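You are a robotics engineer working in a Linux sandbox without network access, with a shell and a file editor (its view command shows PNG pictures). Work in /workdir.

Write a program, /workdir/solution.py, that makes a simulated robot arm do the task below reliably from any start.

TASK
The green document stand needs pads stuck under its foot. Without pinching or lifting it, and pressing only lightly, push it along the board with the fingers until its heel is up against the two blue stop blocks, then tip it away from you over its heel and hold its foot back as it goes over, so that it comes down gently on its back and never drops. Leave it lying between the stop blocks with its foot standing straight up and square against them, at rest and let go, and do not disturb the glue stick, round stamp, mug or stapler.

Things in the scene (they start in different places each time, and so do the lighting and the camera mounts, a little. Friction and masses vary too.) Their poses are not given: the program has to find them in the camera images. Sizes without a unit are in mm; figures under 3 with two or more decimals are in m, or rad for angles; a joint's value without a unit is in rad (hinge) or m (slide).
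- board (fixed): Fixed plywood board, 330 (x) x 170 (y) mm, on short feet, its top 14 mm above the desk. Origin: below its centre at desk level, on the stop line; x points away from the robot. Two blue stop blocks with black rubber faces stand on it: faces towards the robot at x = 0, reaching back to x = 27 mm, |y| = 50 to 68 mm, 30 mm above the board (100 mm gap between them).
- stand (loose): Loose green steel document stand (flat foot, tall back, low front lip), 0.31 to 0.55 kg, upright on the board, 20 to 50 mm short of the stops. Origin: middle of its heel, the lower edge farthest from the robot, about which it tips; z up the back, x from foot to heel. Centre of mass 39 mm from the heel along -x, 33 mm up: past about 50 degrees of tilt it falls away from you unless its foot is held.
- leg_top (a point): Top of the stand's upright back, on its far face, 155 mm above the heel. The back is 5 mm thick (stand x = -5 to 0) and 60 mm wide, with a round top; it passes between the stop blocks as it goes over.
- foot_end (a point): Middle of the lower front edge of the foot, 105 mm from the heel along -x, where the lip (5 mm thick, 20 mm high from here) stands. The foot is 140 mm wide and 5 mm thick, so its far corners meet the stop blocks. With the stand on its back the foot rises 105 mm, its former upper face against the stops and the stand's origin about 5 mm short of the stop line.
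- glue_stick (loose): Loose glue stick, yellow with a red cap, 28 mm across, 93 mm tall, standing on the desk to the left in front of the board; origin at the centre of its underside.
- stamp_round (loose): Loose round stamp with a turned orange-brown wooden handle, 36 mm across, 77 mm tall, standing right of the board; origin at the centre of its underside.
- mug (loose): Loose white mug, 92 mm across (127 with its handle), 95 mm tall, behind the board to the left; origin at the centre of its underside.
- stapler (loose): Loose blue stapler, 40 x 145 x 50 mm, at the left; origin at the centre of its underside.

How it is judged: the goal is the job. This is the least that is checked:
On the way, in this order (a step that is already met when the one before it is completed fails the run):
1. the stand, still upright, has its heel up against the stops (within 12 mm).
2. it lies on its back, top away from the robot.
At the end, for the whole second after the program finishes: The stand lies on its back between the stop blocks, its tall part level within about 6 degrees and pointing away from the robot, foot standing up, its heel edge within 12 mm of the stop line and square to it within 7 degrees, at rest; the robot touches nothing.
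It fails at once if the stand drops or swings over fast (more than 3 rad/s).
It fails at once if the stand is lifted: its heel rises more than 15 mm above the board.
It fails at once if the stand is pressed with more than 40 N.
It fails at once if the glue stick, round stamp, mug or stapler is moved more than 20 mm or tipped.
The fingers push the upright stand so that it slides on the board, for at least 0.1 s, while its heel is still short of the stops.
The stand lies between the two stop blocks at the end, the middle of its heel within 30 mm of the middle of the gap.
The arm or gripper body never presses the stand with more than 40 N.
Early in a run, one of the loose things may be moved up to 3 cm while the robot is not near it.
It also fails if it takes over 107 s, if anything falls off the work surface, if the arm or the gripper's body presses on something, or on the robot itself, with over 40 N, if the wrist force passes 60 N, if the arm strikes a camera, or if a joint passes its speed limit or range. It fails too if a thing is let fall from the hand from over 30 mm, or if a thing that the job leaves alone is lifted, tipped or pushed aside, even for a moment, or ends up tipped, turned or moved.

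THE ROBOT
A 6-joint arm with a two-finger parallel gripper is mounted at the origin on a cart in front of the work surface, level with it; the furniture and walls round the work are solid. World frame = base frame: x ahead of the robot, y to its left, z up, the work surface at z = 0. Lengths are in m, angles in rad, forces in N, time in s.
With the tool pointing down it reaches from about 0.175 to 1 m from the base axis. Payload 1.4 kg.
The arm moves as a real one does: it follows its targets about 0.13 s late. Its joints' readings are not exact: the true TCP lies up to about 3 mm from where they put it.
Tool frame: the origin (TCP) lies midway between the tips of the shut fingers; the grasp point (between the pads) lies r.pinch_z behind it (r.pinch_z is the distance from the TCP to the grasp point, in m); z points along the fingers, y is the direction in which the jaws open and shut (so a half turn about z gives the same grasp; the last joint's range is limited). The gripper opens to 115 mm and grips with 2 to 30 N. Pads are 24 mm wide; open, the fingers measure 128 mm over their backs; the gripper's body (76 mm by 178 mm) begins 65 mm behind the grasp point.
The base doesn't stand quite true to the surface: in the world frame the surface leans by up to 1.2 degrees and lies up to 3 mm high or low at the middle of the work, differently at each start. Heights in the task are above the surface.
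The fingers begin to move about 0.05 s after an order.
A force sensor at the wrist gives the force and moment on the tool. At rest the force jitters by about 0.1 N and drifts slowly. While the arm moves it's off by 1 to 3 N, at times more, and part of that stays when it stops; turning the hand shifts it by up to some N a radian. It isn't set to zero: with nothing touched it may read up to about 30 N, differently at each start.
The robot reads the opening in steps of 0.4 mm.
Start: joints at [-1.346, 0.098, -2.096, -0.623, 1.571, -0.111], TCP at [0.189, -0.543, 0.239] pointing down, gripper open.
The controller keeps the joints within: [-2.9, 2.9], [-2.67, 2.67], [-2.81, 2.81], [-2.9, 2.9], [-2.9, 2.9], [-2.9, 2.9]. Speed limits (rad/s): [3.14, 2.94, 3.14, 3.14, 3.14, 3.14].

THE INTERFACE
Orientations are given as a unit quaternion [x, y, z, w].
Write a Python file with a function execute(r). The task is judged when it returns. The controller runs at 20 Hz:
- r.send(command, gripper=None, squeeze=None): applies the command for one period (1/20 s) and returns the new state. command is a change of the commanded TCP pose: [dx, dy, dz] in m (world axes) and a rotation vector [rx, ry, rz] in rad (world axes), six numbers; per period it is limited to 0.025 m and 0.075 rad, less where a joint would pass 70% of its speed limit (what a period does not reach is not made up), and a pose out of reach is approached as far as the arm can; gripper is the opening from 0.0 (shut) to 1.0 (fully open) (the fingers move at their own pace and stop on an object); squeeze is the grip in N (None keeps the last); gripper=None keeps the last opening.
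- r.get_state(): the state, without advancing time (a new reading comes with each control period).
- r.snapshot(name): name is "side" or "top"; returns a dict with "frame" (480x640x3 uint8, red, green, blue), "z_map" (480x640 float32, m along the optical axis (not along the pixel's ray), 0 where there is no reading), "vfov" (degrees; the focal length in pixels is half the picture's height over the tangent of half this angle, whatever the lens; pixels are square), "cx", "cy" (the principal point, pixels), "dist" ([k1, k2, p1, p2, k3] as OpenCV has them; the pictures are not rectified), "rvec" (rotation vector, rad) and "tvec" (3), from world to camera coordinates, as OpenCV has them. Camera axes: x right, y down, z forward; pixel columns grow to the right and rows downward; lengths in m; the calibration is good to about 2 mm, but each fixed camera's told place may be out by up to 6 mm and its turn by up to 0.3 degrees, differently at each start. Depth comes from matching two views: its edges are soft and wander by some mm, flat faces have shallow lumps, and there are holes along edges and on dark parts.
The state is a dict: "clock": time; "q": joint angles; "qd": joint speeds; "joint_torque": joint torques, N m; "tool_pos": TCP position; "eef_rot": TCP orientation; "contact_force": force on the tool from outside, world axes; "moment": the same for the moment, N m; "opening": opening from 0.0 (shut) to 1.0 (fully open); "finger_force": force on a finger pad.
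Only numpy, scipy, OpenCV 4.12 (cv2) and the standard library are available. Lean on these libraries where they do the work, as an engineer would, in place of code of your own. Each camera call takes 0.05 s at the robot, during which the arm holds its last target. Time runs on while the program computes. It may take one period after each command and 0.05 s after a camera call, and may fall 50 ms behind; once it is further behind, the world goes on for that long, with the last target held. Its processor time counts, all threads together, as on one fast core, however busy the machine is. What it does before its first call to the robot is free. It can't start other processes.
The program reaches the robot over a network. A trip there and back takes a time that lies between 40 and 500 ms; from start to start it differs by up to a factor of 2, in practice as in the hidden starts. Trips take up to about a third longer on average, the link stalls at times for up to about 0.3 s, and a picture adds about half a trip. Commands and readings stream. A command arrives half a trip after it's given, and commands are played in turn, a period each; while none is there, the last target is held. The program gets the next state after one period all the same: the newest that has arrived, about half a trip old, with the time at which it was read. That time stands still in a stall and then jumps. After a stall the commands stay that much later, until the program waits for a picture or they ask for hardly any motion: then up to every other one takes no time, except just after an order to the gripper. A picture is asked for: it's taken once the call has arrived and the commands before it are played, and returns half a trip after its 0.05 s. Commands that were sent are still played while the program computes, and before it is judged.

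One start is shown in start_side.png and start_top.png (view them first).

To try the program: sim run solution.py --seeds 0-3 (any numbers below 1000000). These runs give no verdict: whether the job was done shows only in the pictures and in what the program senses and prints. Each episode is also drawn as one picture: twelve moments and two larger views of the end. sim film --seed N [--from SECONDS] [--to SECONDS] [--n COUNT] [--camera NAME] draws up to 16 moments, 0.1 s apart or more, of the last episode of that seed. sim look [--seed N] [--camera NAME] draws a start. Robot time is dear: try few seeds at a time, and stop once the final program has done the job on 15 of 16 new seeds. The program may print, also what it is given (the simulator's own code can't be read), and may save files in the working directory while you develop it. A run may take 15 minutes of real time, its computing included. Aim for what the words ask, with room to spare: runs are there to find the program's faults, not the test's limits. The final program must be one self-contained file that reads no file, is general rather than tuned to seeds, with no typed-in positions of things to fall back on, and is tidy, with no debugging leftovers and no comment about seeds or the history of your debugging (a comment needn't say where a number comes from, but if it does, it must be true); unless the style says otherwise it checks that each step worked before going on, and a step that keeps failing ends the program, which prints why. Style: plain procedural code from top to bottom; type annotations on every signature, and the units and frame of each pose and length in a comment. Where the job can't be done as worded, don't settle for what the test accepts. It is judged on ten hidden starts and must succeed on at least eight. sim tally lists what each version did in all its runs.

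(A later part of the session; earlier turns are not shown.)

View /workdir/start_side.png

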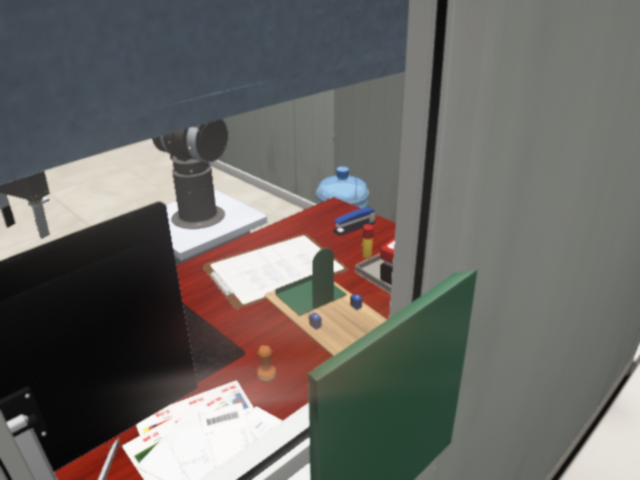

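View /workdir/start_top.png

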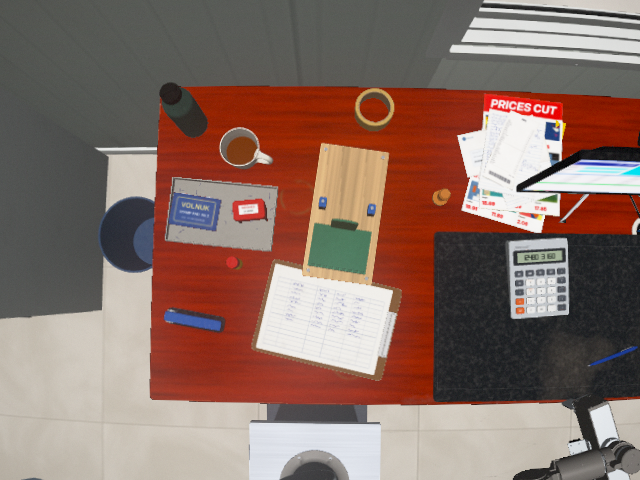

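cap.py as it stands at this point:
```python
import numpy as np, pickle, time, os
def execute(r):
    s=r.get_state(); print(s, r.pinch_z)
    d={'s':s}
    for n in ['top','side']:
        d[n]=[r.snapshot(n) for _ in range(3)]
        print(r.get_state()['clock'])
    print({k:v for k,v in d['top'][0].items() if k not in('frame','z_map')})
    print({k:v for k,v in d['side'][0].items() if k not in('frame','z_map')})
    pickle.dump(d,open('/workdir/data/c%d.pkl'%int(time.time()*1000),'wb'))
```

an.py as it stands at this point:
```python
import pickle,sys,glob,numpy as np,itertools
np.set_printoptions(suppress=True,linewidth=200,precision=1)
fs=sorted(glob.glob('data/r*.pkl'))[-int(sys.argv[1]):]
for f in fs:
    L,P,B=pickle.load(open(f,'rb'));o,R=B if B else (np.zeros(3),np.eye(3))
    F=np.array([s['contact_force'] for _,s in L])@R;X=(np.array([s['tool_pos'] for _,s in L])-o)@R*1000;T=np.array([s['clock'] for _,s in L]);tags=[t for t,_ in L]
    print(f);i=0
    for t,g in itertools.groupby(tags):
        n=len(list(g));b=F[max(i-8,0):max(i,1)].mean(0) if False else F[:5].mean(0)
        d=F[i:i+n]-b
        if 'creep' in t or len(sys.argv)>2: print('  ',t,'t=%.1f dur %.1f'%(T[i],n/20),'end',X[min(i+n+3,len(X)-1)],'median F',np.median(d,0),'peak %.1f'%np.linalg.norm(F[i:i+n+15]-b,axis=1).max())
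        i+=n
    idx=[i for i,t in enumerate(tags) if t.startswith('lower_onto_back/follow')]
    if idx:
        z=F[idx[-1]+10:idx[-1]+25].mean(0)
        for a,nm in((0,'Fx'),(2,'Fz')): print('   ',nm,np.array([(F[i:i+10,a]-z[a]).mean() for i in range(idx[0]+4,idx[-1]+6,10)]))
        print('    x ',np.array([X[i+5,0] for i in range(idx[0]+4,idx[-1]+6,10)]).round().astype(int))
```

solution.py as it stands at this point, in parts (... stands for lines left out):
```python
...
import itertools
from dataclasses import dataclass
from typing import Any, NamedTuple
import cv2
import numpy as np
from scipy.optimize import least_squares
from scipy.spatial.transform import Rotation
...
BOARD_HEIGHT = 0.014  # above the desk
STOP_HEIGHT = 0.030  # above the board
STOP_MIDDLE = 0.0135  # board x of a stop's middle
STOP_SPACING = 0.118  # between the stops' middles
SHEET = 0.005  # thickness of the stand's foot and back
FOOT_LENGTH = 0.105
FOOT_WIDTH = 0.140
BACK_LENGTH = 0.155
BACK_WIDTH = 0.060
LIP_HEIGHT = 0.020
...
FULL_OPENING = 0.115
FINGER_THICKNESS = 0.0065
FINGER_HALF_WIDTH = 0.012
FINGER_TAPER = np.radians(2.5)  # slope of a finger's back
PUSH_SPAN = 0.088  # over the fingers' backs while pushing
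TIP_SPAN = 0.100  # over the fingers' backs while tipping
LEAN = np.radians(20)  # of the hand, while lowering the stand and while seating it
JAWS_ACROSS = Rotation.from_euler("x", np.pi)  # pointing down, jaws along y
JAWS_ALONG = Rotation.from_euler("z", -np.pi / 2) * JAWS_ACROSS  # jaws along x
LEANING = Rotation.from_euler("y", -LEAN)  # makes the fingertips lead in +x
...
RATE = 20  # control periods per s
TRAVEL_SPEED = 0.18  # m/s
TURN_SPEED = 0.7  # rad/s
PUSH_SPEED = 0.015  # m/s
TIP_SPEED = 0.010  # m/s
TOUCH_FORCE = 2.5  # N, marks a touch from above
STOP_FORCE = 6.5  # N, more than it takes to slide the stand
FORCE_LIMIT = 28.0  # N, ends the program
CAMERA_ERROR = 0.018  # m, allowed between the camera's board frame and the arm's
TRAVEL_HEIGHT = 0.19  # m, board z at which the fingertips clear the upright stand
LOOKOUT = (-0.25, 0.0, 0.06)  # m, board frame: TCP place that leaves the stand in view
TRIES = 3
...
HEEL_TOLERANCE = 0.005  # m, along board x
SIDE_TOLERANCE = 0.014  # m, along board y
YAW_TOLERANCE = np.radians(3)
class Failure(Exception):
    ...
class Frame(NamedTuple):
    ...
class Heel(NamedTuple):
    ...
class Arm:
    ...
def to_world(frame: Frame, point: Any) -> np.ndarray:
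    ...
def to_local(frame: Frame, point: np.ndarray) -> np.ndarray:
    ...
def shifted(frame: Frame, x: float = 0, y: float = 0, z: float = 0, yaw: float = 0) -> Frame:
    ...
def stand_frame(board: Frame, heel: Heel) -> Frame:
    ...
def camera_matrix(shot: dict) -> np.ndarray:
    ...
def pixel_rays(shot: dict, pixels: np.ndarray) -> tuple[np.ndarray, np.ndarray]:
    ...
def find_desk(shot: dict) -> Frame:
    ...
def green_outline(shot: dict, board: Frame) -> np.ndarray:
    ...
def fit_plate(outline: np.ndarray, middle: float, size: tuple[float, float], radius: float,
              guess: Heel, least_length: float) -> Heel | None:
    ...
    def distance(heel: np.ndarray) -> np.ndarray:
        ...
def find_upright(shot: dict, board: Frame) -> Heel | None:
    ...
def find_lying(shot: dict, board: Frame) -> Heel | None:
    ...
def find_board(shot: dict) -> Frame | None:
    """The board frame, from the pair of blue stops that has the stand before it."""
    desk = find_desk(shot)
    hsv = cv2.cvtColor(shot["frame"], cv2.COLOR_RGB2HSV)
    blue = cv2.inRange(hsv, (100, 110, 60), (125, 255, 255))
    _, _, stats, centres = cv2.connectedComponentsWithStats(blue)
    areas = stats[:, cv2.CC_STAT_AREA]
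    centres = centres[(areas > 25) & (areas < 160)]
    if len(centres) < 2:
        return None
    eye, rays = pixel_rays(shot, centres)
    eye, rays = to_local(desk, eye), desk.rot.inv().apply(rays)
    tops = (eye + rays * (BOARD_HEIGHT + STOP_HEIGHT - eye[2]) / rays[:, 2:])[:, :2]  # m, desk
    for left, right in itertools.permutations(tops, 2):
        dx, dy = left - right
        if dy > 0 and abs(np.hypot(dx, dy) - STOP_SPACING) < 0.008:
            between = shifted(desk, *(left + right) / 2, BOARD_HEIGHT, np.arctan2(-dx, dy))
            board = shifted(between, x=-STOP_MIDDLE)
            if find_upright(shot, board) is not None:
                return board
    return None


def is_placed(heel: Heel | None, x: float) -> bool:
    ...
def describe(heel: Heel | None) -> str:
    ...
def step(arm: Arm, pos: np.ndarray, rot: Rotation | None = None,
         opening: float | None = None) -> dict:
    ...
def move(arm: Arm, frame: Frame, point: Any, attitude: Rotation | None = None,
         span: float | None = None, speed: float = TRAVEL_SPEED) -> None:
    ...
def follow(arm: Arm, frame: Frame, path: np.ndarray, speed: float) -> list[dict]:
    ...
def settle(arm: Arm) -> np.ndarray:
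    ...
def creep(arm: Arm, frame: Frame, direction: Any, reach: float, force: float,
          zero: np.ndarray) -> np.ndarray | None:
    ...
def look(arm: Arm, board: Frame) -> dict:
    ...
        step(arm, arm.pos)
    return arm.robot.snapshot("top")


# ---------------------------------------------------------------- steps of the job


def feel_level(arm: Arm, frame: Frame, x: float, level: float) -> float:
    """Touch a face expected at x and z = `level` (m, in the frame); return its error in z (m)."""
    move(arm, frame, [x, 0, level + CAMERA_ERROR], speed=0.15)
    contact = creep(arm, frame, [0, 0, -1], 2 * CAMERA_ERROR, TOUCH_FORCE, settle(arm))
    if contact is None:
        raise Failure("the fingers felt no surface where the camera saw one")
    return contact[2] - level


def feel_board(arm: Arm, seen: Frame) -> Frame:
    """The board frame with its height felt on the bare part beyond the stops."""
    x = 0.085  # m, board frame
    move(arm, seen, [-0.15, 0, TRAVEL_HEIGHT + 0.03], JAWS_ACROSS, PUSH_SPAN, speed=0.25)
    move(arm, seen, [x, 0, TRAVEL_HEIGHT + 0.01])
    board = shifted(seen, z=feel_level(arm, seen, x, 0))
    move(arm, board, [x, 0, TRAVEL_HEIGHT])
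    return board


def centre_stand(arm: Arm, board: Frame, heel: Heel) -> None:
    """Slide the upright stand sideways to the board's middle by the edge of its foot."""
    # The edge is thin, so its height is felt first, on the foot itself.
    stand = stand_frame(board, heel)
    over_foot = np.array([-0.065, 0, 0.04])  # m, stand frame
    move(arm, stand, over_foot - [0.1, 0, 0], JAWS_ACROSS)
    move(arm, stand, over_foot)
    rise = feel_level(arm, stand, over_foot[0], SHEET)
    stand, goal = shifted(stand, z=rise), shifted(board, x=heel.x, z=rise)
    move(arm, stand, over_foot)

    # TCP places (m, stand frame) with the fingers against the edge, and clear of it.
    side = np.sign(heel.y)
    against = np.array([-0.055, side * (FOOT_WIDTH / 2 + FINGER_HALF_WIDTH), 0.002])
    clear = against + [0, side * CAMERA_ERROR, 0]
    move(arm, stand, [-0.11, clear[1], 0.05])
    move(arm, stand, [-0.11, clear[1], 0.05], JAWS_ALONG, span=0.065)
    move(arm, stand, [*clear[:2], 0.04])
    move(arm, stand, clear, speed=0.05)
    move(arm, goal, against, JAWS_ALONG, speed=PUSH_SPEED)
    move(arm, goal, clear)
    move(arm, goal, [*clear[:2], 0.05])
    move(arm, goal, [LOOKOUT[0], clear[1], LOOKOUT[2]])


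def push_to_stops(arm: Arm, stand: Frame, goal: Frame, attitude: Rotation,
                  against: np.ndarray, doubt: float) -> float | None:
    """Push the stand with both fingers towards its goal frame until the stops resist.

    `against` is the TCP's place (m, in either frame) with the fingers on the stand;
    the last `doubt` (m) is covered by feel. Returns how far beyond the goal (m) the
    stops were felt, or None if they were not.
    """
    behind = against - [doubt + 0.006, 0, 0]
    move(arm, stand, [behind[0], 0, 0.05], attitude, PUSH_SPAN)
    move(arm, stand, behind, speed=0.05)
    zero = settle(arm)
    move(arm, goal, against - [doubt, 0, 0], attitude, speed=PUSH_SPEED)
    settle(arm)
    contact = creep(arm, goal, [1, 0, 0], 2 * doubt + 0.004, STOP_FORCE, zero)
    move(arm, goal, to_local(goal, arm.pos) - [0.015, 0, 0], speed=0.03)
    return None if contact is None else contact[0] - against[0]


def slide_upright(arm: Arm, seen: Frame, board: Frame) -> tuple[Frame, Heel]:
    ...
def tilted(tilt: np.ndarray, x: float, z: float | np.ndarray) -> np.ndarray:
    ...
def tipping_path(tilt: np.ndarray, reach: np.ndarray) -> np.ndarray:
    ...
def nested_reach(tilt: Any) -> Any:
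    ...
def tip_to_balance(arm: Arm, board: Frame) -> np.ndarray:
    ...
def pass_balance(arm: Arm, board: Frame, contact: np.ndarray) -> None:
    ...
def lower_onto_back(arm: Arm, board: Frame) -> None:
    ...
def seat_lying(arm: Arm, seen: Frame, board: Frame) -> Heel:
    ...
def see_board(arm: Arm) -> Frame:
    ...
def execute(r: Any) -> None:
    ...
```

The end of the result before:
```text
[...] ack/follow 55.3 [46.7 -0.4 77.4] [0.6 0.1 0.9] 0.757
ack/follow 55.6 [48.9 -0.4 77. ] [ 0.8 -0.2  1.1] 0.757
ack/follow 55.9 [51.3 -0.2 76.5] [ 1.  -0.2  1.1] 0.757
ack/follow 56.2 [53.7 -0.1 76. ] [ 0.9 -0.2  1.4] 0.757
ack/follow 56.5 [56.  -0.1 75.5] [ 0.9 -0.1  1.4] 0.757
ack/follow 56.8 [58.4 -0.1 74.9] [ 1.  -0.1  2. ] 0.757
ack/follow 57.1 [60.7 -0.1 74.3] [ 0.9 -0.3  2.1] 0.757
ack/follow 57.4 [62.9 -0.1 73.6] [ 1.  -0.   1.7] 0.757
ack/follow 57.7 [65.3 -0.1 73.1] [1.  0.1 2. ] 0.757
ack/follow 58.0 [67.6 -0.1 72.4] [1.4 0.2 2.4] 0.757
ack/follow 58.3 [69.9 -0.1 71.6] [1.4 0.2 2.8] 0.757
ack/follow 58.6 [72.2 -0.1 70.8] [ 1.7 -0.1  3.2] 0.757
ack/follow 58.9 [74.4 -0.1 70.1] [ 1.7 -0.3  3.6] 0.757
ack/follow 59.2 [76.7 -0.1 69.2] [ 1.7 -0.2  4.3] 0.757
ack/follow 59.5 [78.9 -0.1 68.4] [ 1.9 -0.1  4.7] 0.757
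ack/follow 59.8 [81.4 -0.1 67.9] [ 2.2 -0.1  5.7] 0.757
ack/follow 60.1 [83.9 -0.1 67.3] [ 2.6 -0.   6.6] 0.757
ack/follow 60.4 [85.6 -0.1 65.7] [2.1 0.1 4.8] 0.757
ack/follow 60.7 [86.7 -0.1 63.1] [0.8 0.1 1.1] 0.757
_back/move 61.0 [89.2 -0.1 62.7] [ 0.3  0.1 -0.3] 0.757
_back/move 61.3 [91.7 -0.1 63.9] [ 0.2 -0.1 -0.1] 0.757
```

```bash
cd /workdir; python3 - <<'E'
s=open('solution.py').read()
a=s.index('def feel_level');b=s.index('    if contact is None:\n        raise Failure("the fingers felt no')
s=s[:a]+'''def feel_level(arm: Arm, frame: Frame, x: float, level: float, doubt: float) -> float:
    """Touch a face expected at x and within `doubt` of z = `level` (m, in the frame).

    Returns how much higher than expected it lies (m).
    """
    move(arm, frame, [x, 0, level + doubt], speed=0.15)
    contact = creep(arm, frame, [0, 0, -1], 2 * doubt, TOUCH_FORCE, settle(arm))
'''+s[b:]
s=s.replace('feel_level(arm, seen, x, 0))','feel_level(arm, seen, x, 0, CAMERA_ERROR))').replace('over_foot[0], SHEET)','over_foot[0], SHEET, 0.006)')
open('solution.py','w').write(s)
E
cat solution.py shove.py wrap.py > dev2.py; sim run dev2.py --seeds 13 | grep -v drawn; awk 'length>100' solution.py; sim run solution.py --seeds 200-215 | grep -v drawn; sim tally | tail -4
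```

```text
seed 13: stopped at 42.55 s: the force at the wrist passed 60 N (42.55 s, 0.06 s of it while the program computed)
  peaks (forces smoothed over 0.04 s; joint_speed as a share of its limit): {'wrist_N': 63.17, 'joint_speed': 0.35}
  printed:
    shove took 13.850000000000001
    upright stand: x -48.4 mm, y 29.8 mm, 0.3 deg
    first look x -46.7 mm, y 6.3 mm, -4.6 deg [ 0.6836 -0.0337  0.016 ] None
1 run
seed 200: ran (75.68 s, 0.21 s of it while the program computed)
  peaks (forces smoothed over 0.04 s; joint_speed as a share of its limit): {'wrist_N': 15.16, 'joint_speed': 0.38}
  printed:
    upright stand: x -31.9 mm, y 0.9 mm, -1.3 deg
    heel at the stops: x 1.8 mm, y 2.0 mm, 0.2 deg
    the foot leant on the finger with 7.7 N just before landing
    lying stand: x -5.6 mm, y 2.3 mm, -0.2 deg
    done, the stand lies against the stops: x -5.6 mm, y 2.4 mm, -0.3 deg
seed 201: ran (74.46 s, 0.15 s of it while the program computed)
  peaks (forces smoothed over 0.04 s; joint_speed as a share of its limit): {'wrist_N': 14.0, 'joint_speed': 0.38}
  printed:
    upright stand: x -28.3 mm, y -0.7 mm, 0.4 deg
    heel at the stops: x 2.9 mm, y -0.7 mm, -0.0 deg
    the foot leant on the finger with 4.9 N just before landing
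    lying stand: x -5.5 mm, y -1.3 mm, 0.3 deg
    done, the stand lies against the stops: x -5.4 mm, y -1.3 mm, 0.4 deg
seed 202: ran (75.14 s, 0.14 s of it while the program computed)
  peaks (forces smoothed over 0.04 s; joint_speed as a share of its limit): {'wrist_N': 11.64, 'joint_speed': 0.39}
  printed:
    upright stand: x -39.4 mm, y -1.8 mm, 3.3 deg
    heel at the stops: x 2.0 mm, y -1.5 mm, 0.3 deg
    the foot leant on the finger with 6.4 N just before landing
    lying stand: x -6.4 mm, y -1.7 mm, 0.2 deg
    done, the stand lies against the stops: x -6.4 mm, y -1.7 mm, 0.1 deg
seed 203: ran (79.23 s, 0.23 s of it while the program computed)
  peaks (forces smoothed over 0.04 s; joint_speed as a share of its limit): {'wrist_N': 15.21, 'joint_speed': 0.37}
  printed:
    upright stand: x -39.5 mm, y 4.3 mm, -0.4 deg
    heel at the stops: x 1.5 mm, y 3.7 mm, 0.4 deg
    the foot leant on the finger with 7.4 N just before landing
    lying stand: x -5.2 mm, y 3.4 mm, 0.1 deg
    done, the stand lies against the stops: x -5.2 mm, y 3.3 mm, 0.2 deg
seed 204: ran (74.22 s, 0.06 s of it while the program computed)
  peaks (forces smoothed over 0.04 s; joint_speed as a share of its limit): {'wrist_N': 13.4, 'joint_speed': 0.38}
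  printed:
    upright stand: x -47.6 mm, y -4.1 mm, -1.9 deg
    heel at the stops: x 1.9 mm, y -0.4 mm, 0.1 deg
    the foot leant on the finger with 6.9 N just before landing
    lying stand: x -5.9 mm, y -0.7 mm, 0.1 deg
    done, the stand lies against the stops: x -5.9 mm, y -0.7 mm, 0.2 deg
seed 205: ran (76.64 s)
  peaks (forces smoothed over 0.04 s; joint_speed as a share of its limit): {'wrist_N': 13.65, 'joint_speed': 0.37}
  printed:
    upright stand: x -35.9 mm, y -5.7 mm, -3.7 deg
    heel at the stops: x 2.1 mm, y 0.7 mm, 0.3 deg
    the foot leant on the finger with 4.8 N just before landing
    lying stand: x -5.4 mm, y 0.6 mm, -0.1 deg
    done, the stand lies against the stops: x -5.4 mm, y 0.6 mm, -0.1 deg
seed 206: ran (70.25 s, 0.17 s of it while the program computed)
  peaks (forces smoothed over 0.04 s; joint_speed as a share of its limit): {'wrist_N': 12.19, 'joint_speed': 0.37}
  printed:
    upright stand: x -23.9 mm, y -5.3 mm, 3.0 deg
    heel at the stops: x 0.7 mm, y -6.6 mm, 0.3 deg
    the foot leant on the finger with 3.7 N just before landing
    lying stand: x -6.7 mm, y -5.8 mm, -0.7 deg
    done, the stand lies against the stops: x -6.6 mm, y -5.8 mm, -0.7 deg
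seed 207: ran (75.35 s, 0.16 s of it while the program computed)
  peaks (forces smoothed over 0.04 s; joint_speed as a share of its limit): {'wrist_N': 14.73, 'joint_speed': 0.39}
  printed:
    upright stand: x -25.5 mm, y -0.9 mm, -1.4 deg
    heel at the stops: x 1.9 mm, y 2.6 mm, 0.2 deg
    the foot leant on the finger with 5.6 N just before landing
    lying stand: x -5.9 mm, y 2.0 mm, 0.4 deg
    done, the stand lies against the stops: x -6.0 mm, y 1.9 mm, 0.4 deg
seed 208: ran (71.53 s)
  peaks (forces smoothed over 0.04 s; joint_speed as a share of its limit): {'wrist_N': 13.06, 'joint_speed': 0.38}
  printed:
    upright stand: x -22.6 mm, y 4.0 mm, 3.9 deg
    heel at the stops: x 1.3 mm, y -1.4 mm, 0.4 deg
    the foot leant on the finger with 7.5 N just before landing
    lying stand: x -5.3 mm, y -1.0 mm, -0.6 deg
    done, the stand lies against the stops: x -5.3 mm, y -0.9 mm, -0.7 deg
seed 209: ran (80.52 s, 0.16 s of it while the program computed)
  peaks (forces smoothed over 0.04 s; joint_speed as a share of its limit): {'wrist_N': 14.86, 'joint_speed': 0.37}
  printed:
    upright stand: x -42.9 mm, y 3.9 mm, 2.4 deg
    heel at the stops: x 2.8 mm, y 0.7 mm, 0.0 deg
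    the foot leant on the finger with 5.5 N just before landing
    lying stand: x -7.7 mm, y 1.2 mm, -0.5 deg
    done, the stand lies against the stops: x -7.7 mm, y 1.2 mm, -0.4 deg
seed 210: ran (78.06 s, 0.16 s of it while the program computed)
  peaks (forces smoothed over 0.04 s; joint_speed as a share of its limit): {'wrist_N': 14.62, 'joint_speed': 0.38}
  printed:
    upright stand: x -48.2 mm, y -0.3 mm, 0.1 deg
    heel at the stops: x 1.4 mm, y 0.8 mm, 0.5 deg
    the foot leant on the finger with 5.4 N just before landing
    lying stand: x -6.1 mm, y 1.1 mm, 0.0 deg
    done, the stand lies against the stops: x -6.1 mm, y 1.1 mm, 0.0 deg
seed 211: ran (75.73 s, 0.21 s of it while the program computed)
  peaks (forces smoothed over 0.04 s; joint_speed as a share of its limit): {'wrist_N': 13.5, 'joint_speed': 0.39}
  printed:
    upright stand: x -38.1 mm, y 5.7 mm, 1.1 deg
    heel at the stops: x 2.9 mm, y 3.3 mm, 0.0 deg
    the foot leant on the finger with 5.6 N just before landing
    lying stand: x -6.2 mm, y 3.4 mm, 0.0 deg
    done, the stand lies against the stops: x -6.1 mm, y 3.4 mm, 0.0 deg
seed 212: ran (2.14 s)
  peaks (forces smoothed over 0.04 s; joint_speed as a share of its limit): {'wrist_N': 0.02, 'joint_speed': 0.0}
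  printed:
    stopped: the camera found no stop blocks with the stand before them
seed 213: ran (72.98 s)
  peaks (forces smoothed over 0.04 s; joint_speed as a share of its limit): {'wrist_N': 13.61, 'joint_speed': 0.37}
  printed:
    upright stand: x -38.6 mm, y 4.9 mm, -3.7 deg
    heel at the stops: x 0.3 mm, y 6.6 mm, 0.1 deg
    the foot leant on the finger with 5.8 N just before landing
    lying stand: x -6.1 mm, y 6.3 mm, 0.2 deg
    done, the stand lies against the stops: x -6.2 mm, y 6.3 mm, 0.2 deg
seed 214: ran (75.28 s, 0.07 s of it while the program computed)
  peaks (forces smoothed over 0.04 s; joint_speed as a share of its limit): {'wrist_N': 14.87, 'joint_speed': 0.41}
  printed:
    upright stand: x -35.9 mm, y 3.6 mm, -4.1 deg
    heel at the stops: x 1.1 mm, y 6.2 mm, 0.6 deg
    the foot leant on the finger with 7.0 N just before landing
    lying stand: x -6.9 mm, y 6.4 mm, 0.1 deg
    done, the stand lies against the stops: x -6.8 mm, y 6.4 mm, 0.1 deg
seed 215: ran (78.34 s, 0.54 s of it while the program computed)
  peaks (forces smoothed over 0.04 s; joint_speed as a share of its limit): {'wrist_N': 13.21, 'joint_speed': 0.4}
  printed:
    upright stand: x -33.2 mm, y -6.6 mm, 0.9 deg
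    heel at the stops: x 2.0 mm, y -4.5 mm, 0.1 deg
    the foot leant on the finger with 4.7 N just before landing
    lying stand: x -5.9 mm, y -4.2 mm, -0.3 deg
    done, the stand lies against the stops: x -5.8 mm, y -4.2 mm, -0.3 deg
16 run
version 8, dev.py: 2 runs, on seeds 102,104; peak wrist force 14 N, highest fall 0 mm, largest shift of a thing to be left alone 0 mm
version 9, dev.py: 3 runs, on seeds 11,102,104; peak wrist force 14 N, highest fall 0 mm, largest shift of a thing to be left alone 0 mm
version 10, dev2.py: 1 runs, on seeds 13; peak wrist force 63 N, highest fall 0 mm, largest shift of a thing to be left alone 0 mm
version 11, solution.py as it stands: 16 runs, on seeds 200-215; peak wrist force 15 N, highest fall 0 mm, largest shift of a thing to be left alone 0 mm
```

```bash
cd /workdir; cat > tr2.py <<'E'
import pickle,sys,glob,numpy as np
import solution as S
np.set_printoptions(suppress=True,linewidth=200,precision=1)
L,P,_=pickle.load(open(sorted(glob.glob('data/r*.pkl'))[-1],'rb'));B=S.find_board(P[0][1]);z=L[0][1]['contact_force']
last=None
for i,(t,s) in enumerate(L):
    if (t!=last) or (i>len(L)-60 and i%2==0): print(t,round(s['clock'],2),S.to_local(B,s['tool_pos'])*1000,B.rot.inv().apply(s['contact_force']-z))
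    last=t
print(B.rot.as_euler('xyz',degrees=True))
E
python3 tr2.py; rm data/c*.pkl.x 2>/dev/null; sim run cap.py --seeds 212 | head -1; cat > v6.py <<'E'
import pickle,glob,cv2,numpy as np,solution as S
d=pickle.load(open(sorted(glob.glob('data/c*.pkl'))[-1],'rb'));s=d['top'][0]
hsv=cv2.cvtColor(s['frame'],cv2.COLOR_RGB2HSV);m=cv2.inRange(hsv,(100,110,60),(125,255,255))
n,l,st,c=cv2.connectedComponentsWithStats(m);print(np.c_[c,st[:,4]][st[:,4]>10].round(1))
a=s['frame'][100:320,240:460,::-1]
cv2.imwrite('t.png',cv2.resize(np.hstack([a,np.dstack([m[100:320,240:460]]*3)]),None,fx=4,fy=4,interpolation=cv2.INTER_NEAREST))
E
python3 v6.py
```

View /workdir/t.png

```text
feel_board/move 0.34 [-447.  -551.7  220.4] [0. 0. 0.]
feel_board/feel_level/move 4.13 [ 62.6  -1.  201.3] [ 1.3 -0.4 -0.6]
feel_board/feel_level/settle 5.33 [83.4 -0.1 37.2] [ 0.6 -0.6  0.1]
feel_board/feel_level/creep 6.23 [85.2 -0.1 18.9] [0.4 0.1 0.1]
feel_board/move 12.93 [85.1 -0.  -4.7] [-4.6 -0.5  6. ]
slide_upright/look/move 13.99 [ 85.7   0.5 160.9] [0.2 0.2 0.4]
slide_upright/look 15.83 [-234.2    0.1  184.6] [-0.1 -0.1  0.5]
slide_upright/centre_stand/move 16.47 [-249.7   -0.1  184.8] [ 0.5 -0.3 -0.1]
slide_upright/centre_stand/feel_level/move 17.87 [-156.7   15.6   38.2] [-0.4 -1.2  1.2]
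slide_upright/centre_stand/feel_level/settle 18.37 [-112.2   11.6   22.8] [ 0.2  0.3 -0.1]
slide_upright/centre_stand/feel_level/creep 19.27 [-111.4   11.3    6.1] [ 0.4 -0.   0.1]
slide_upright/centre_stand/move 21.43 [-111.1   11.4    1.1] [-3.  -0.4  6.5]
slide_upright/slide_upright/look/move 30.32 [-246.3  -72.5   51.4] [ 0.5  0.4 -0.1]
slide_upright/slide_upright/look 32.52 [-252.7   -5.6   55.9] [0.9 0.  0.5]
slide_upright/slide_upright/centre_stand/move 33.14 [-249.9   -0.2   55.7] [ 0.4 -0.1  0.1]
slide_upright/slide_upright/centre_stand/feel_level/move 34.21 [-157.5   28.9   36.6] [ 1.5 -1.4 -0.6]
slide_upright/slide_upright/centre_stand/feel_level/settle 34.71 [-114.4   29.3   21.6] [-0.   0.7 -0.2]
slide_upright/slide_upright/centre_stand/feel_level/creep 35.61 [-113.3   29.4    6.1] [ 0.4 -0.1 -0.2]
slide_upright/slide_upright/centre_stand/move 37.75 [-113.1   29.4    1.1] [-2.6 -0.1  5.5]
slide_upright/slide_upright/centre_stand/move 39.6 [-159.4  128.7   45.4] [ 0.3 -0.1 -0.4]
slide_upright/slide_upright/centre_stand/move 39.71 [-159.4  128.7   45.5] [ 0.  -0.3 -0.2]
slide_upright/slide_upright/centre_stand/move 39.8 [-159.3  128.8   45.5] [0.1 0.1 0.2]
slide_upright/slide_upright/centre_stand/move 39.91 [-159.2  128.8   45.6] [ 0.9  0.2 -0.4]
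slide_upright/slide_upright/centre_stand/move 40.0 [-159.2  128.8   45.6] [-0.2 -0.1 -0.2]
slide_upright/slide_upright/centre_stand/move 40.1 [-159.2  128.8   45.6] [ 0.4 -0.2 -0.2]
slide_upright/slide_upright/centre_stand/move 40.2 [-159.2  128.8   45.6] [-0.3  1.   0.4]
slide_upright/slide_upright/centre_stand/move 40.3 [-159.1  128.8   45.6] [0.6 0.1 1. ]
slide_upright/slide_upright/centre_stand/move 40.4 [-159.1  128.8   45.6] [0.5 0.5 0.1]
slide_upright/slide_upright/centre_stand/move 40.51 [-159.   128.8   45.7] [-0.2  0.2 -0.9]
slide_upright/slide_upright/centre_stand/move 40.6 [-159.   128.8   45.7] [-0.1  0.1 -0.1]
slide_upright/slide_upright/centre_stand/move 40.7 [-159.   128.8   45.7] [ 0.5 -0.1  0.3]
slide_upright/slide_upright/centre_stand/move 40.8 [-159.   128.8   45.7] [ 0.2 -0.2 -0.7]
slide_upright/slide_upright/centre_stand/move 40.91 [-159.   128.8   45.7] [ 1.2 -0.   0.1]
slide_upright/slide_upright/centre_stand/move 41.0 [-159.   128.8   45.7] [ 0.9  0.3 -0.1]
slide_upright/slide_upright/centre_stand/move 41.11 [-159.   128.8   45.7] [ 0.4  0.3 -0.4]
slide_upright/slide_upright/centre_stand/move 41.2 [-159.   128.8   45.7] [ 0.2 -0.  -0.1]
slide_upright/slide_upright/centre_stand/move 41.3 [-159.   128.8   45.7] [-0.1  0.   0.1]
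slide_upright/slide_upright/centre_stand/move 41.41 [-159.   128.7   45.7] [ 0.2  0.2 -0.4]
slide_upright/slide_upright/centre_stand/move 41.51 [-156.5  129.    46. ] [-0.4  0.3 -0.2]
slide_upright/slide_upright/centre_stand/move 41.6 [-147.5  129.3   45. ] [-0.5 -0.1 -0.3]
slide_upright/slide_upright/centre_stand/move 41.69 [-132.7  129.6   42.6] [-0.7  0.4 -0.8]
slide_upright/slide_upright/centre_stand/move 41.8 [-115.1  129.7   38.9] [1.  0.1 0.2]
slide_upright/slide_upright/centre_stand/move 41.91 [-104.7  129.6   36.2] [1.  1.1 0.5]
slide_upright/slide_upright/centre_stand/move 42.0 [-103.7  129.4   34.8] [0.4 0.5 0. ]
slide_upright/slide_upright/centre_stand/move 42.11 [-103.9  129.4   32.7] [0.3 0.6 0.1]
slide_upright/slide_upright/centre_stand/move 42.2 [-103.9  129.3   27.9] [0.9 0.6 0.4]
slide_upright/slide_upright/centre_stand/move 42.3 [-104.6  129.2   19.3] [0.5 0.3 0.2]
slide_upright/slide_upright/centre_stand/move 42.41 [-104.9  129.1    9.9] [0.5 0.5 0.5]
[ 0.2  0.5 -5.3]
seed 212: ran (2.97 s)
[[3.1980e+02 2.3950e+02 3.0496e+05]
 [5.5780e+02 1.2670e+02 1.5900e+02]
 [5.9550e+02 1.4900e+02 1.4000e+01]
 [6.1550e+02 1.5000e+02 2.4000e+01]
 [6.0950e+02 1.5440e+02 1.5300e+02]
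 [1.9770e+02 2.0650e+02 2.0500e+02]
 [2.0710e+02 2.0660e+02 4.1000e+02]
 [2.2940e+02 2.0960e+02 9.9000e+01]
 [3.4820e+02 2.0150e+02 3.5000e+01]
 [3.9660e+02 1.9770e+02 2.1000e+01]
 [1.1740e+02 2.2430e+02 3.6000e+01]
 [1.2550e+02 2.2080e+02 1.1000e+01]
 [1.2690e+02 2.3350e+02 1.3500e+02]
 [1.5330e+02 2.4770e+02 2.6000e+01]
 [1.9400e+02 3.1790e+02 5.4700e+02]
 [6.2060e+02 3.4700e+02 1.5400e+02]]
```

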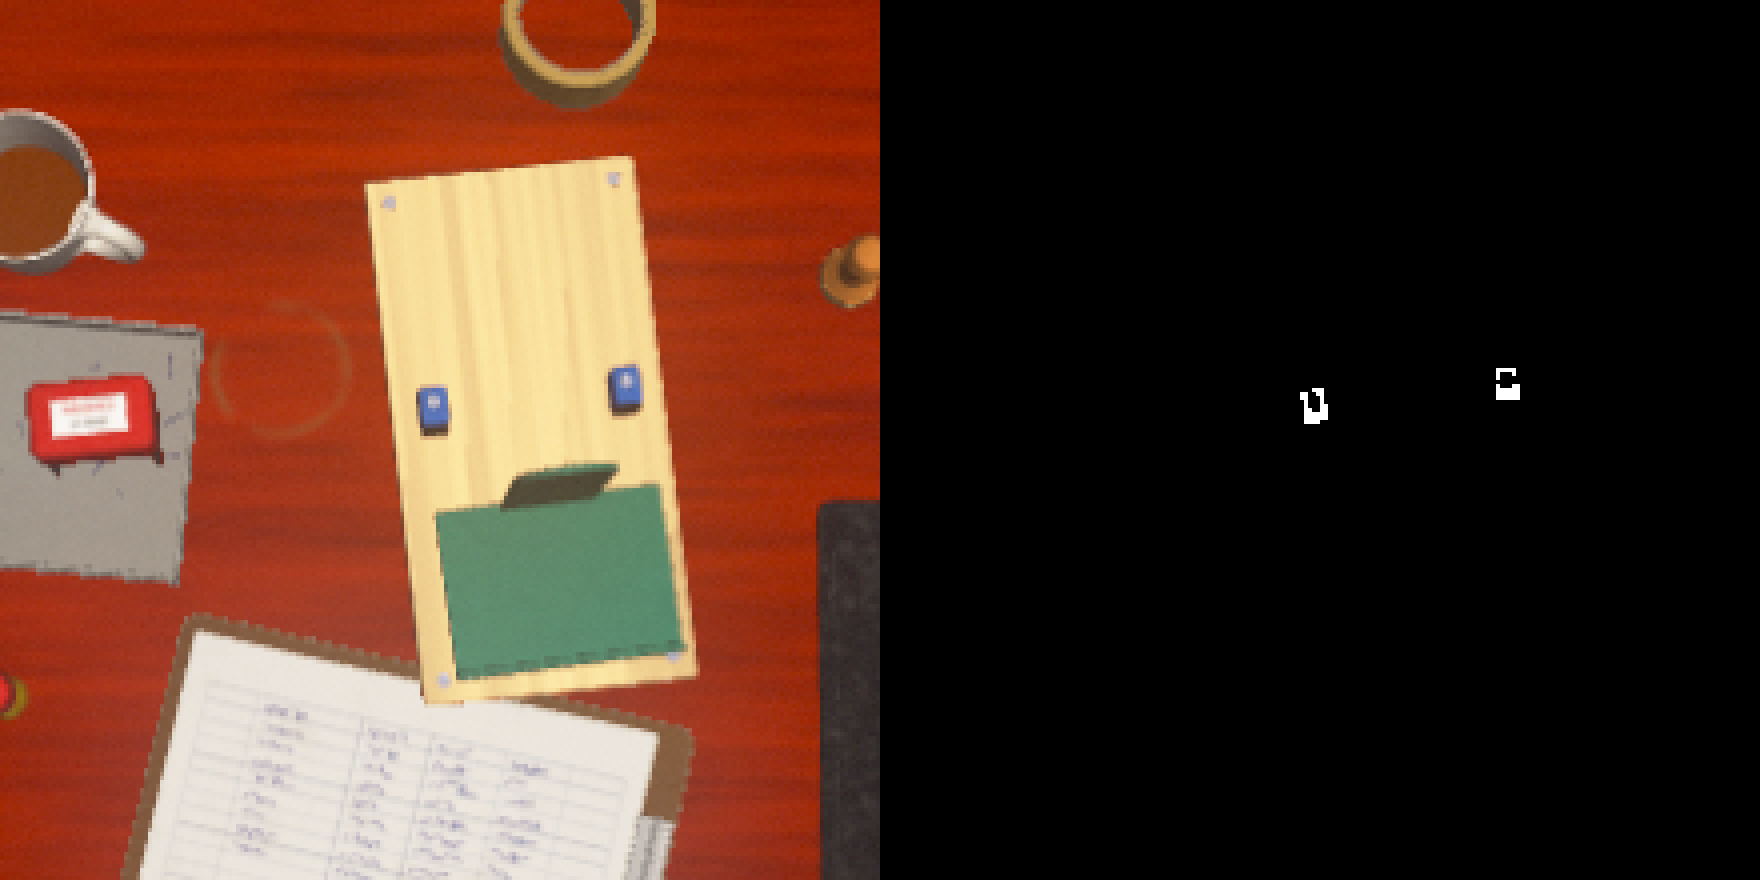

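```bash
cd /workdir; python3 - <<'E'
s=open('solution.py').read()
s=s.replace('''    hsv = cv2.cvtColor(shot["frame"], cv2.COLOR_RGB2HSV)
    blue = cv2.inRange(hsv, (100, 110, 60), (125, 255, 255))
    _, _, stats, centres = cv2.connectedComponentsWithStats(blue)
    areas = stats[:, cv2.CC_STAT_AREA]
    centres = centres[(areas > 25) & (areas < 160)]
''','''    red, green, blue = cv2.split(shot["frame"].astype(np.int16))
    mask = ((blue > red + 20) & (blue > green + 10)).astype(np.uint8)
    mask = cv2.morphologyEx(mask, cv2.MORPH_CLOSE, np.ones((5, 5), np.uint8))  # fills screw heads
    _, _, stats, centres = cv2.connectedComponentsWithStats(mask)
    areas = stats[:, cv2.CC_STAT_AREA]
    centres = centres[(areas > 20) & (areas < 200)]
''')
a=s.index('def centre_stand');b=s.index('def push_to_stops')
s=s[:a]+'''def centre_stand(arm: Arm, board: Frame, heel: Heel) -> None:
    """Slide the upright stand sideways to the board's middle, fingertips resting on its foot."""
    stand, goal = stand_frame(board, heel), shifted(board, x=heel.x)
    x, above = -0.06, 0.045  # m, stand frame
    move(arm, stand, [x - 0.1, 0, above], JAWS_ACROSS)
    move(arm, stand, [x, 0, above])
    pressed = SHEET + feel_level(arm, stand, x, SHEET, 0.006) - 0.0015  # m, stand z
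    move(arm, stand, [x, 0, pressed])
    move(arm, goal, [x, 0, pressed], JAWS_ACROSS, speed=PUSH_SPEED)
    move(arm, goal, [x, 0, above], speed=0.05)


'''+s[b:]
open('solution.py','w').write(s)
E
cat > v7.py <<'E'
import pickle,glob,numpy as np,solution as S,sol_v7 as O
shots=[pickle.load(open(f,'rb'))['top'][0] for f in sorted(glob.glob('data/c*.pkl'))]
runs=[pickle.load(open(f,'rb'))[1] for f in sorted(glob.glob('data/r*.pkl'))]
shots+=[p[0][1] for p in runs[6:14]]
def light(s,g,v): return {**s,'frame':np.clip(s['frame']*np.array(g)*(1-v/255)+v,0,255).astype(np.uint8)}
conds=[((1,1,1),0),((1.1,1,0.88),0),((0.92,1,1.1),0),((.6,.6,.6),0),((1.2,1.2,1.2),0),((1.04,1,.95),40)]
for s in shots:
    b0=S.find_board(s);o=O.find_board(s);row=[]
    for g,v in conds:
        t=light(s,g,v);b=S.find_board(t)
        row.append('FAIL' if b is None else '%.1f/%.1f'%(1000*np.linalg.norm(b.origin-b0.origin),1000*(S.find_upright(t,b).x-S.find_upright(s,b0).x)))
    print(o and (S.to_local(o,b0.origin)*1000).round(1), o and np.degrees((b0.rot*o.rot.inv()).as_rotvec()[2]).round(2),row)
for p in runs:
    if len(p)==5:
        b=S.find_board(p[0][1]);print(S.describe(S.find_upright(p[2][1],b)),'|',S.describe(S.find_lying(p[4][1],b)),[S.find_lying(light(p[4][1],g,v),b) is not None for g,v in conds])
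E
python3 v7.py; cat solution.py shove.py wrap.py > dev2.py; sim run dev2.py --seeds 12-13 | grep -v drawn;  python3 an.py 2 all | grep -E "centre|pkl"
```

```text
[ 1.  -0.1  0. ] -0.26 ['0.0/0.0', '0.0/0.6', '0.1/-0.5', '0.1/0.2', '0.1/-0.1', '0.1/0.4']
[ 1.  -0.4 -0. ] -0.08 ['0.0/0.0', '0.1/0.5', '0.2/-0.5', '0.0/0.2', '0.0/-0.1', '0.0/0.2']
[ 1.  -0.2 -0. ] -0.1 ['0.0/0.0', '0.2/0.7', '0.3/-0.8', '0.2/0.2', '0.1/-0.3', '0.2/0.5']
[ 0.3 -0.2 -0. ] 0.15 ['0.0/0.0', '0.5/-0.0', '0.4/-0.9', '0.5/-0.2', '0.1/-0.2', '0.4/-0.1']
None None ['0.0/0.0', 'FAIL', '0.1/-0.8', 'FAIL', '0.2/-0.4', 'FAIL']
[ 0.8 -0.4  0. ] -0.13 ['0.0/0.0', '0.1/0.3', '0.2/-0.5', '0.1/0.2', '0.1/-0.2', '0.1/0.3']
[ 0.4 -0.   0. ] -0.51 ['0.0/0.0', '0.2/0.4', '0.3/-0.8', '0.1/0.2', '0.1/-0.2', '0.1/-2.5']
[ 1.1 -0.2  0. ] -0.26 ['0.0/0.0', '0.2/0.6', '0.2/-0.6', '0.2/0.3', '0.1/0.0', '0.2/0.3']
[ 1.1 -0.2  0. ] 0.16 ['0.0/0.0', '0.3/0.7', '0.2/-0.7', '0.1/0.4', '0.1/-0.2', '0.3/0.5']
[ 1.2 -0.5  0. ] -0.15 ['0.0/0.0', '0.2/0.7', '0.2/-0.5', '0.1/0.2', '0.1/0.0', '0.1/0.4']
[ 0.6 -0.1 -0. ] 0.13 ['0.0/0.0', '0.1/0.6', '0.2/-0.8', '0.1/0.4', '0.0/-0.1', '0.1/0.4']
[ 0.9 -0.1 -0. ] -0.07 ['0.0/0.0', '0.1/0.5', '0.3/-0.4', '0.2/0.2', '0.1/-0.2', '0.1/0.2']
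[ 0.3 -0.1  0. ] 0.54 ['0.0/0.0', '0.1/0.5', '0.1/-0.8', '0.2/0.2', '0.1/-0.4', '0.2/0.2']
x 0.9 mm, y 3.5 mm, 0.1 deg | x -6.2 mm, y 3.8 mm, -0.2 deg [True, True, True, True, True, True]
x 0.0 mm, y 0.9 mm, 0.5 deg | x -6.1 mm, y 1.0 mm, -0.2 deg [True, True, True, True, True, True]
x 1.7 mm, y 1.3 mm, 0.1 deg | x -6.1 mm, y 1.0 mm, 0.0 deg [True, True, True, True, True, True]
x 1.2 mm, y 2.3 mm, 0.6 deg | x -7.1 mm, y 2.4 mm, -0.1 deg [True, True, True, True, True, True]
x -33.6 mm, y 27.4 mm, 0.4 deg | not seen [False, False, False, False, False, False]
x -44.7 mm, y -32.1 mm, 0.8 deg | not seen [False, False, False, False, False, False]
x 0.9 mm, y -4.3 mm, 0.1 deg | x -6.7 mm, y -3.4 mm, -0.1 deg [True, True, True, True, True, True]
x 0.5 mm, y 2.0 mm, 0.6 deg | x -6.8 mm, y 2.4 mm, 0.1 deg [True, True, True, True, True, True]
x 0.5 mm, y 6.3 mm, 0.5 deg | x -7.0 mm, y 6.5 mm, -0.0 deg [True, True, True, True, True, True]
x 1.0 mm, y 0.4 mm, -0.1 deg | x -7.0 mm, y 0.6 mm, -0.2 deg [True, True, True, True, True, True]
x 0.6 mm, y -0.2 mm, 0.6 deg | x -6.9 mm, y -0.6 mm, 0.2 deg [True, True, True, True, True, True]
x 0.5 mm, y -0.8 mm, 0.2 deg | x -6.9 mm, y -0.3 mm, -0.2 deg [True, True, True, True, True, True]
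x 0.7 mm, y 3.6 mm, 0.3 deg | x -6.4 mm, y 3.3 mm, 0.2 deg [True, True, True, True, True, True]
x 0.7 mm, y -0.4 mm, 0.0 deg | x -7.4 mm, y -0.3 mm, -0.1 deg [True, True, True, True, True, True]
x 0.7 mm, y 3.6 mm, 0.3 deg | x -6.4 mm, y 3.2 mm, 0.2 deg [True, True, True, True, True, True]
x 0.7 mm, y -0.4 mm, 0.0 deg | x -7.4 mm, y -0.3 mm, -0.1 deg [True, True, True, True, True, True]
x 0.6 mm, y 6.8 mm, 0.4 deg | x -7.0 mm, y 7.3 mm, -0.1 deg [True, True, True, True, True, True]
seed 12: ran (50.67 s, 0.7 s of it while the program computed)
  peaks (forces smoothed over 0.04 s; joint_speed as a share of its limit): {'wrist_N': 17.32, 'joint_speed': 0.39}
  printed:
    shove took 7.8583
    upright stand: x -36.1 mm, y -25.6 mm, 0.1 deg
    upright stand: x -36.5 mm, y -5.2 mm, -3.0 deg
    heel at the stops: x 0.9 mm, y -0.5 mm, 0.0 deg
    stopped: test over
    first look x -39.2 mm, y -3.6 mm, -3.6 deg [ 0.6495 -0.022   0.0176] None
seed 13: ran (47.59 s, 0.47 s of it while the program computed)
  peaks (forces smoothed over 0.04 s; joint_speed as a share of its limit): {'wrist_N': 14.86, 'joint_speed': 0.36}
  printed:
    shove took 7.100000000000001
    upright stand: x -47.1 mm, y 21.4 mm, -2.9 deg
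    upright stand: x -44.6 mm, y 1.0 mm, 0.5 deg
    heel at the stops: x 0.9 mm, y 0.6 mm, 0.1 deg
    stopped: test over
    first look x -47.0 mm, y 5.8 mm, -4.1 deg [ 0.684  -0.0337  0.016 ] None
2 run
data/r1799222957914.pkl
   slide_upright/centre_stand/move t=16.5 dur 1.4 end [570.3 -11.1  60.2] median F [ 0.5 -0.2 -0.1] peak 2.9
   slide_upright/centre_stand/feel_level/move t=17.9 dur 0.5 end [576.8 -12.8  25.6] median F [ 0.8 -0.3  0.4] peak 2.0
   slide_upright/centre_stand/feel_level/settle t=18.4 dur 0.9 end [578.9 -13.1  23.2] median F [ 0.5 -0.1 -0.1] peak 1.4
   slide_upright/centre_stand/feel_level/creep t=19.3 dur 1.9 end [579.4 -13.1  18. ] median F [ 0.5 -0.2  0.1] peak 10.5
   slide_upright/centre_stand/move t=21.2 dur 2.4 end [581.1   3.6  47.4] median F [-0.  -0.4  6.9] peak 13.1
   slide_upright/slide_upright/centre_stand/move t=25.2 dur 1.1 end [571.8   3.1  58.1] median F [ 0.3 -0.2 -0.1] peak 2.3
   slide_upright/slide_upright/centre_stand/feel_level/move t=26.3 dur 0.5 end [578.1   1.5  25.5] median F [ 0.8 -0.   0.4] peak 1.6
   slide_upright/slide_upright/centre_stand/feel_level/settle t=26.8 dur 0.9 end [580.2   1.2  23.2] median F [ 0.6 -0.1 -0. ] peak 0.9
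   slide_upright/slide_upright/centre_stand/feel_level/creep t=27.7 dur 1.9 end [580.6   1.3  18. ] median F [ 0.5 -0.2  0.1] peak 12.3
   slide_upright/slide_upright/centre_stand/move t=29.6 dur 2.9 end [578.3 -23.3  55.5] median F [0.6 2.1 7.4] peak 12.4
data/r1799222962475.pkl
   slide_upright/centre_stand/move t=15.9 dur 1.4 end [543.9  -7.   61.2] median F [-0.4  0.   0.1] peak 1.9
   slide_upright/centre_stand/feel_level/move t=17.3 dur 0.5 end [549.5  -9.4  26.8] median F [ 0.1 -0.2  0.3] peak 1.6
   slide_upright/centre_stand/feel_level/settle t=17.8 dur 0.9 end [551.7  -9.8  24.6] median F [-0.4  0.   0.2] peak 1.6
   slide_upright/centre_stand/feel_level/creep t=18.7 dur 1.9 end [552.1  -9.9  18.7] median F [-0.3  0.2  0.3] peak 17.8
   slide_upright/centre_stand/move t=20.6 dur 3.1 end [548.  -36.8  57.1] median F [-0.3  4.2  9.7] peak 17.8
   slide_upright/slide_upright/centre_stand/move t=25.3 dur 1.1 end [540.4 -34.9  59.4] median F [-0.4  0.   0.1] peak 2.2
   slide_upright/slide_upright/centre_stand/feel_level/move t=26.4 dur 0.5 end [548.9 -35.4  26.2] median F [0.2 0.2 0.4] peak 1.6
   slide_upright/slide_upright/centre_stand/feel_level/settle t=26.9 dur 0.9 end [551.2 -35.8  24.8] median F [-0.1  0.   0.1] peak 1.1
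   slide_upright/slide_upright/centre_stand/feel_level/creep t=27.8 dur 1.9 end [551.6 -35.8  19. ] median F [-0.3  0.   0.3] peak 17.0
   slide_upright/slide_upright/centre_stand/move t=29.7 dur 3.0 end [554.9 -10.1  56. ] median F [-0.8 -3.5  7.3] peak 17.0
```

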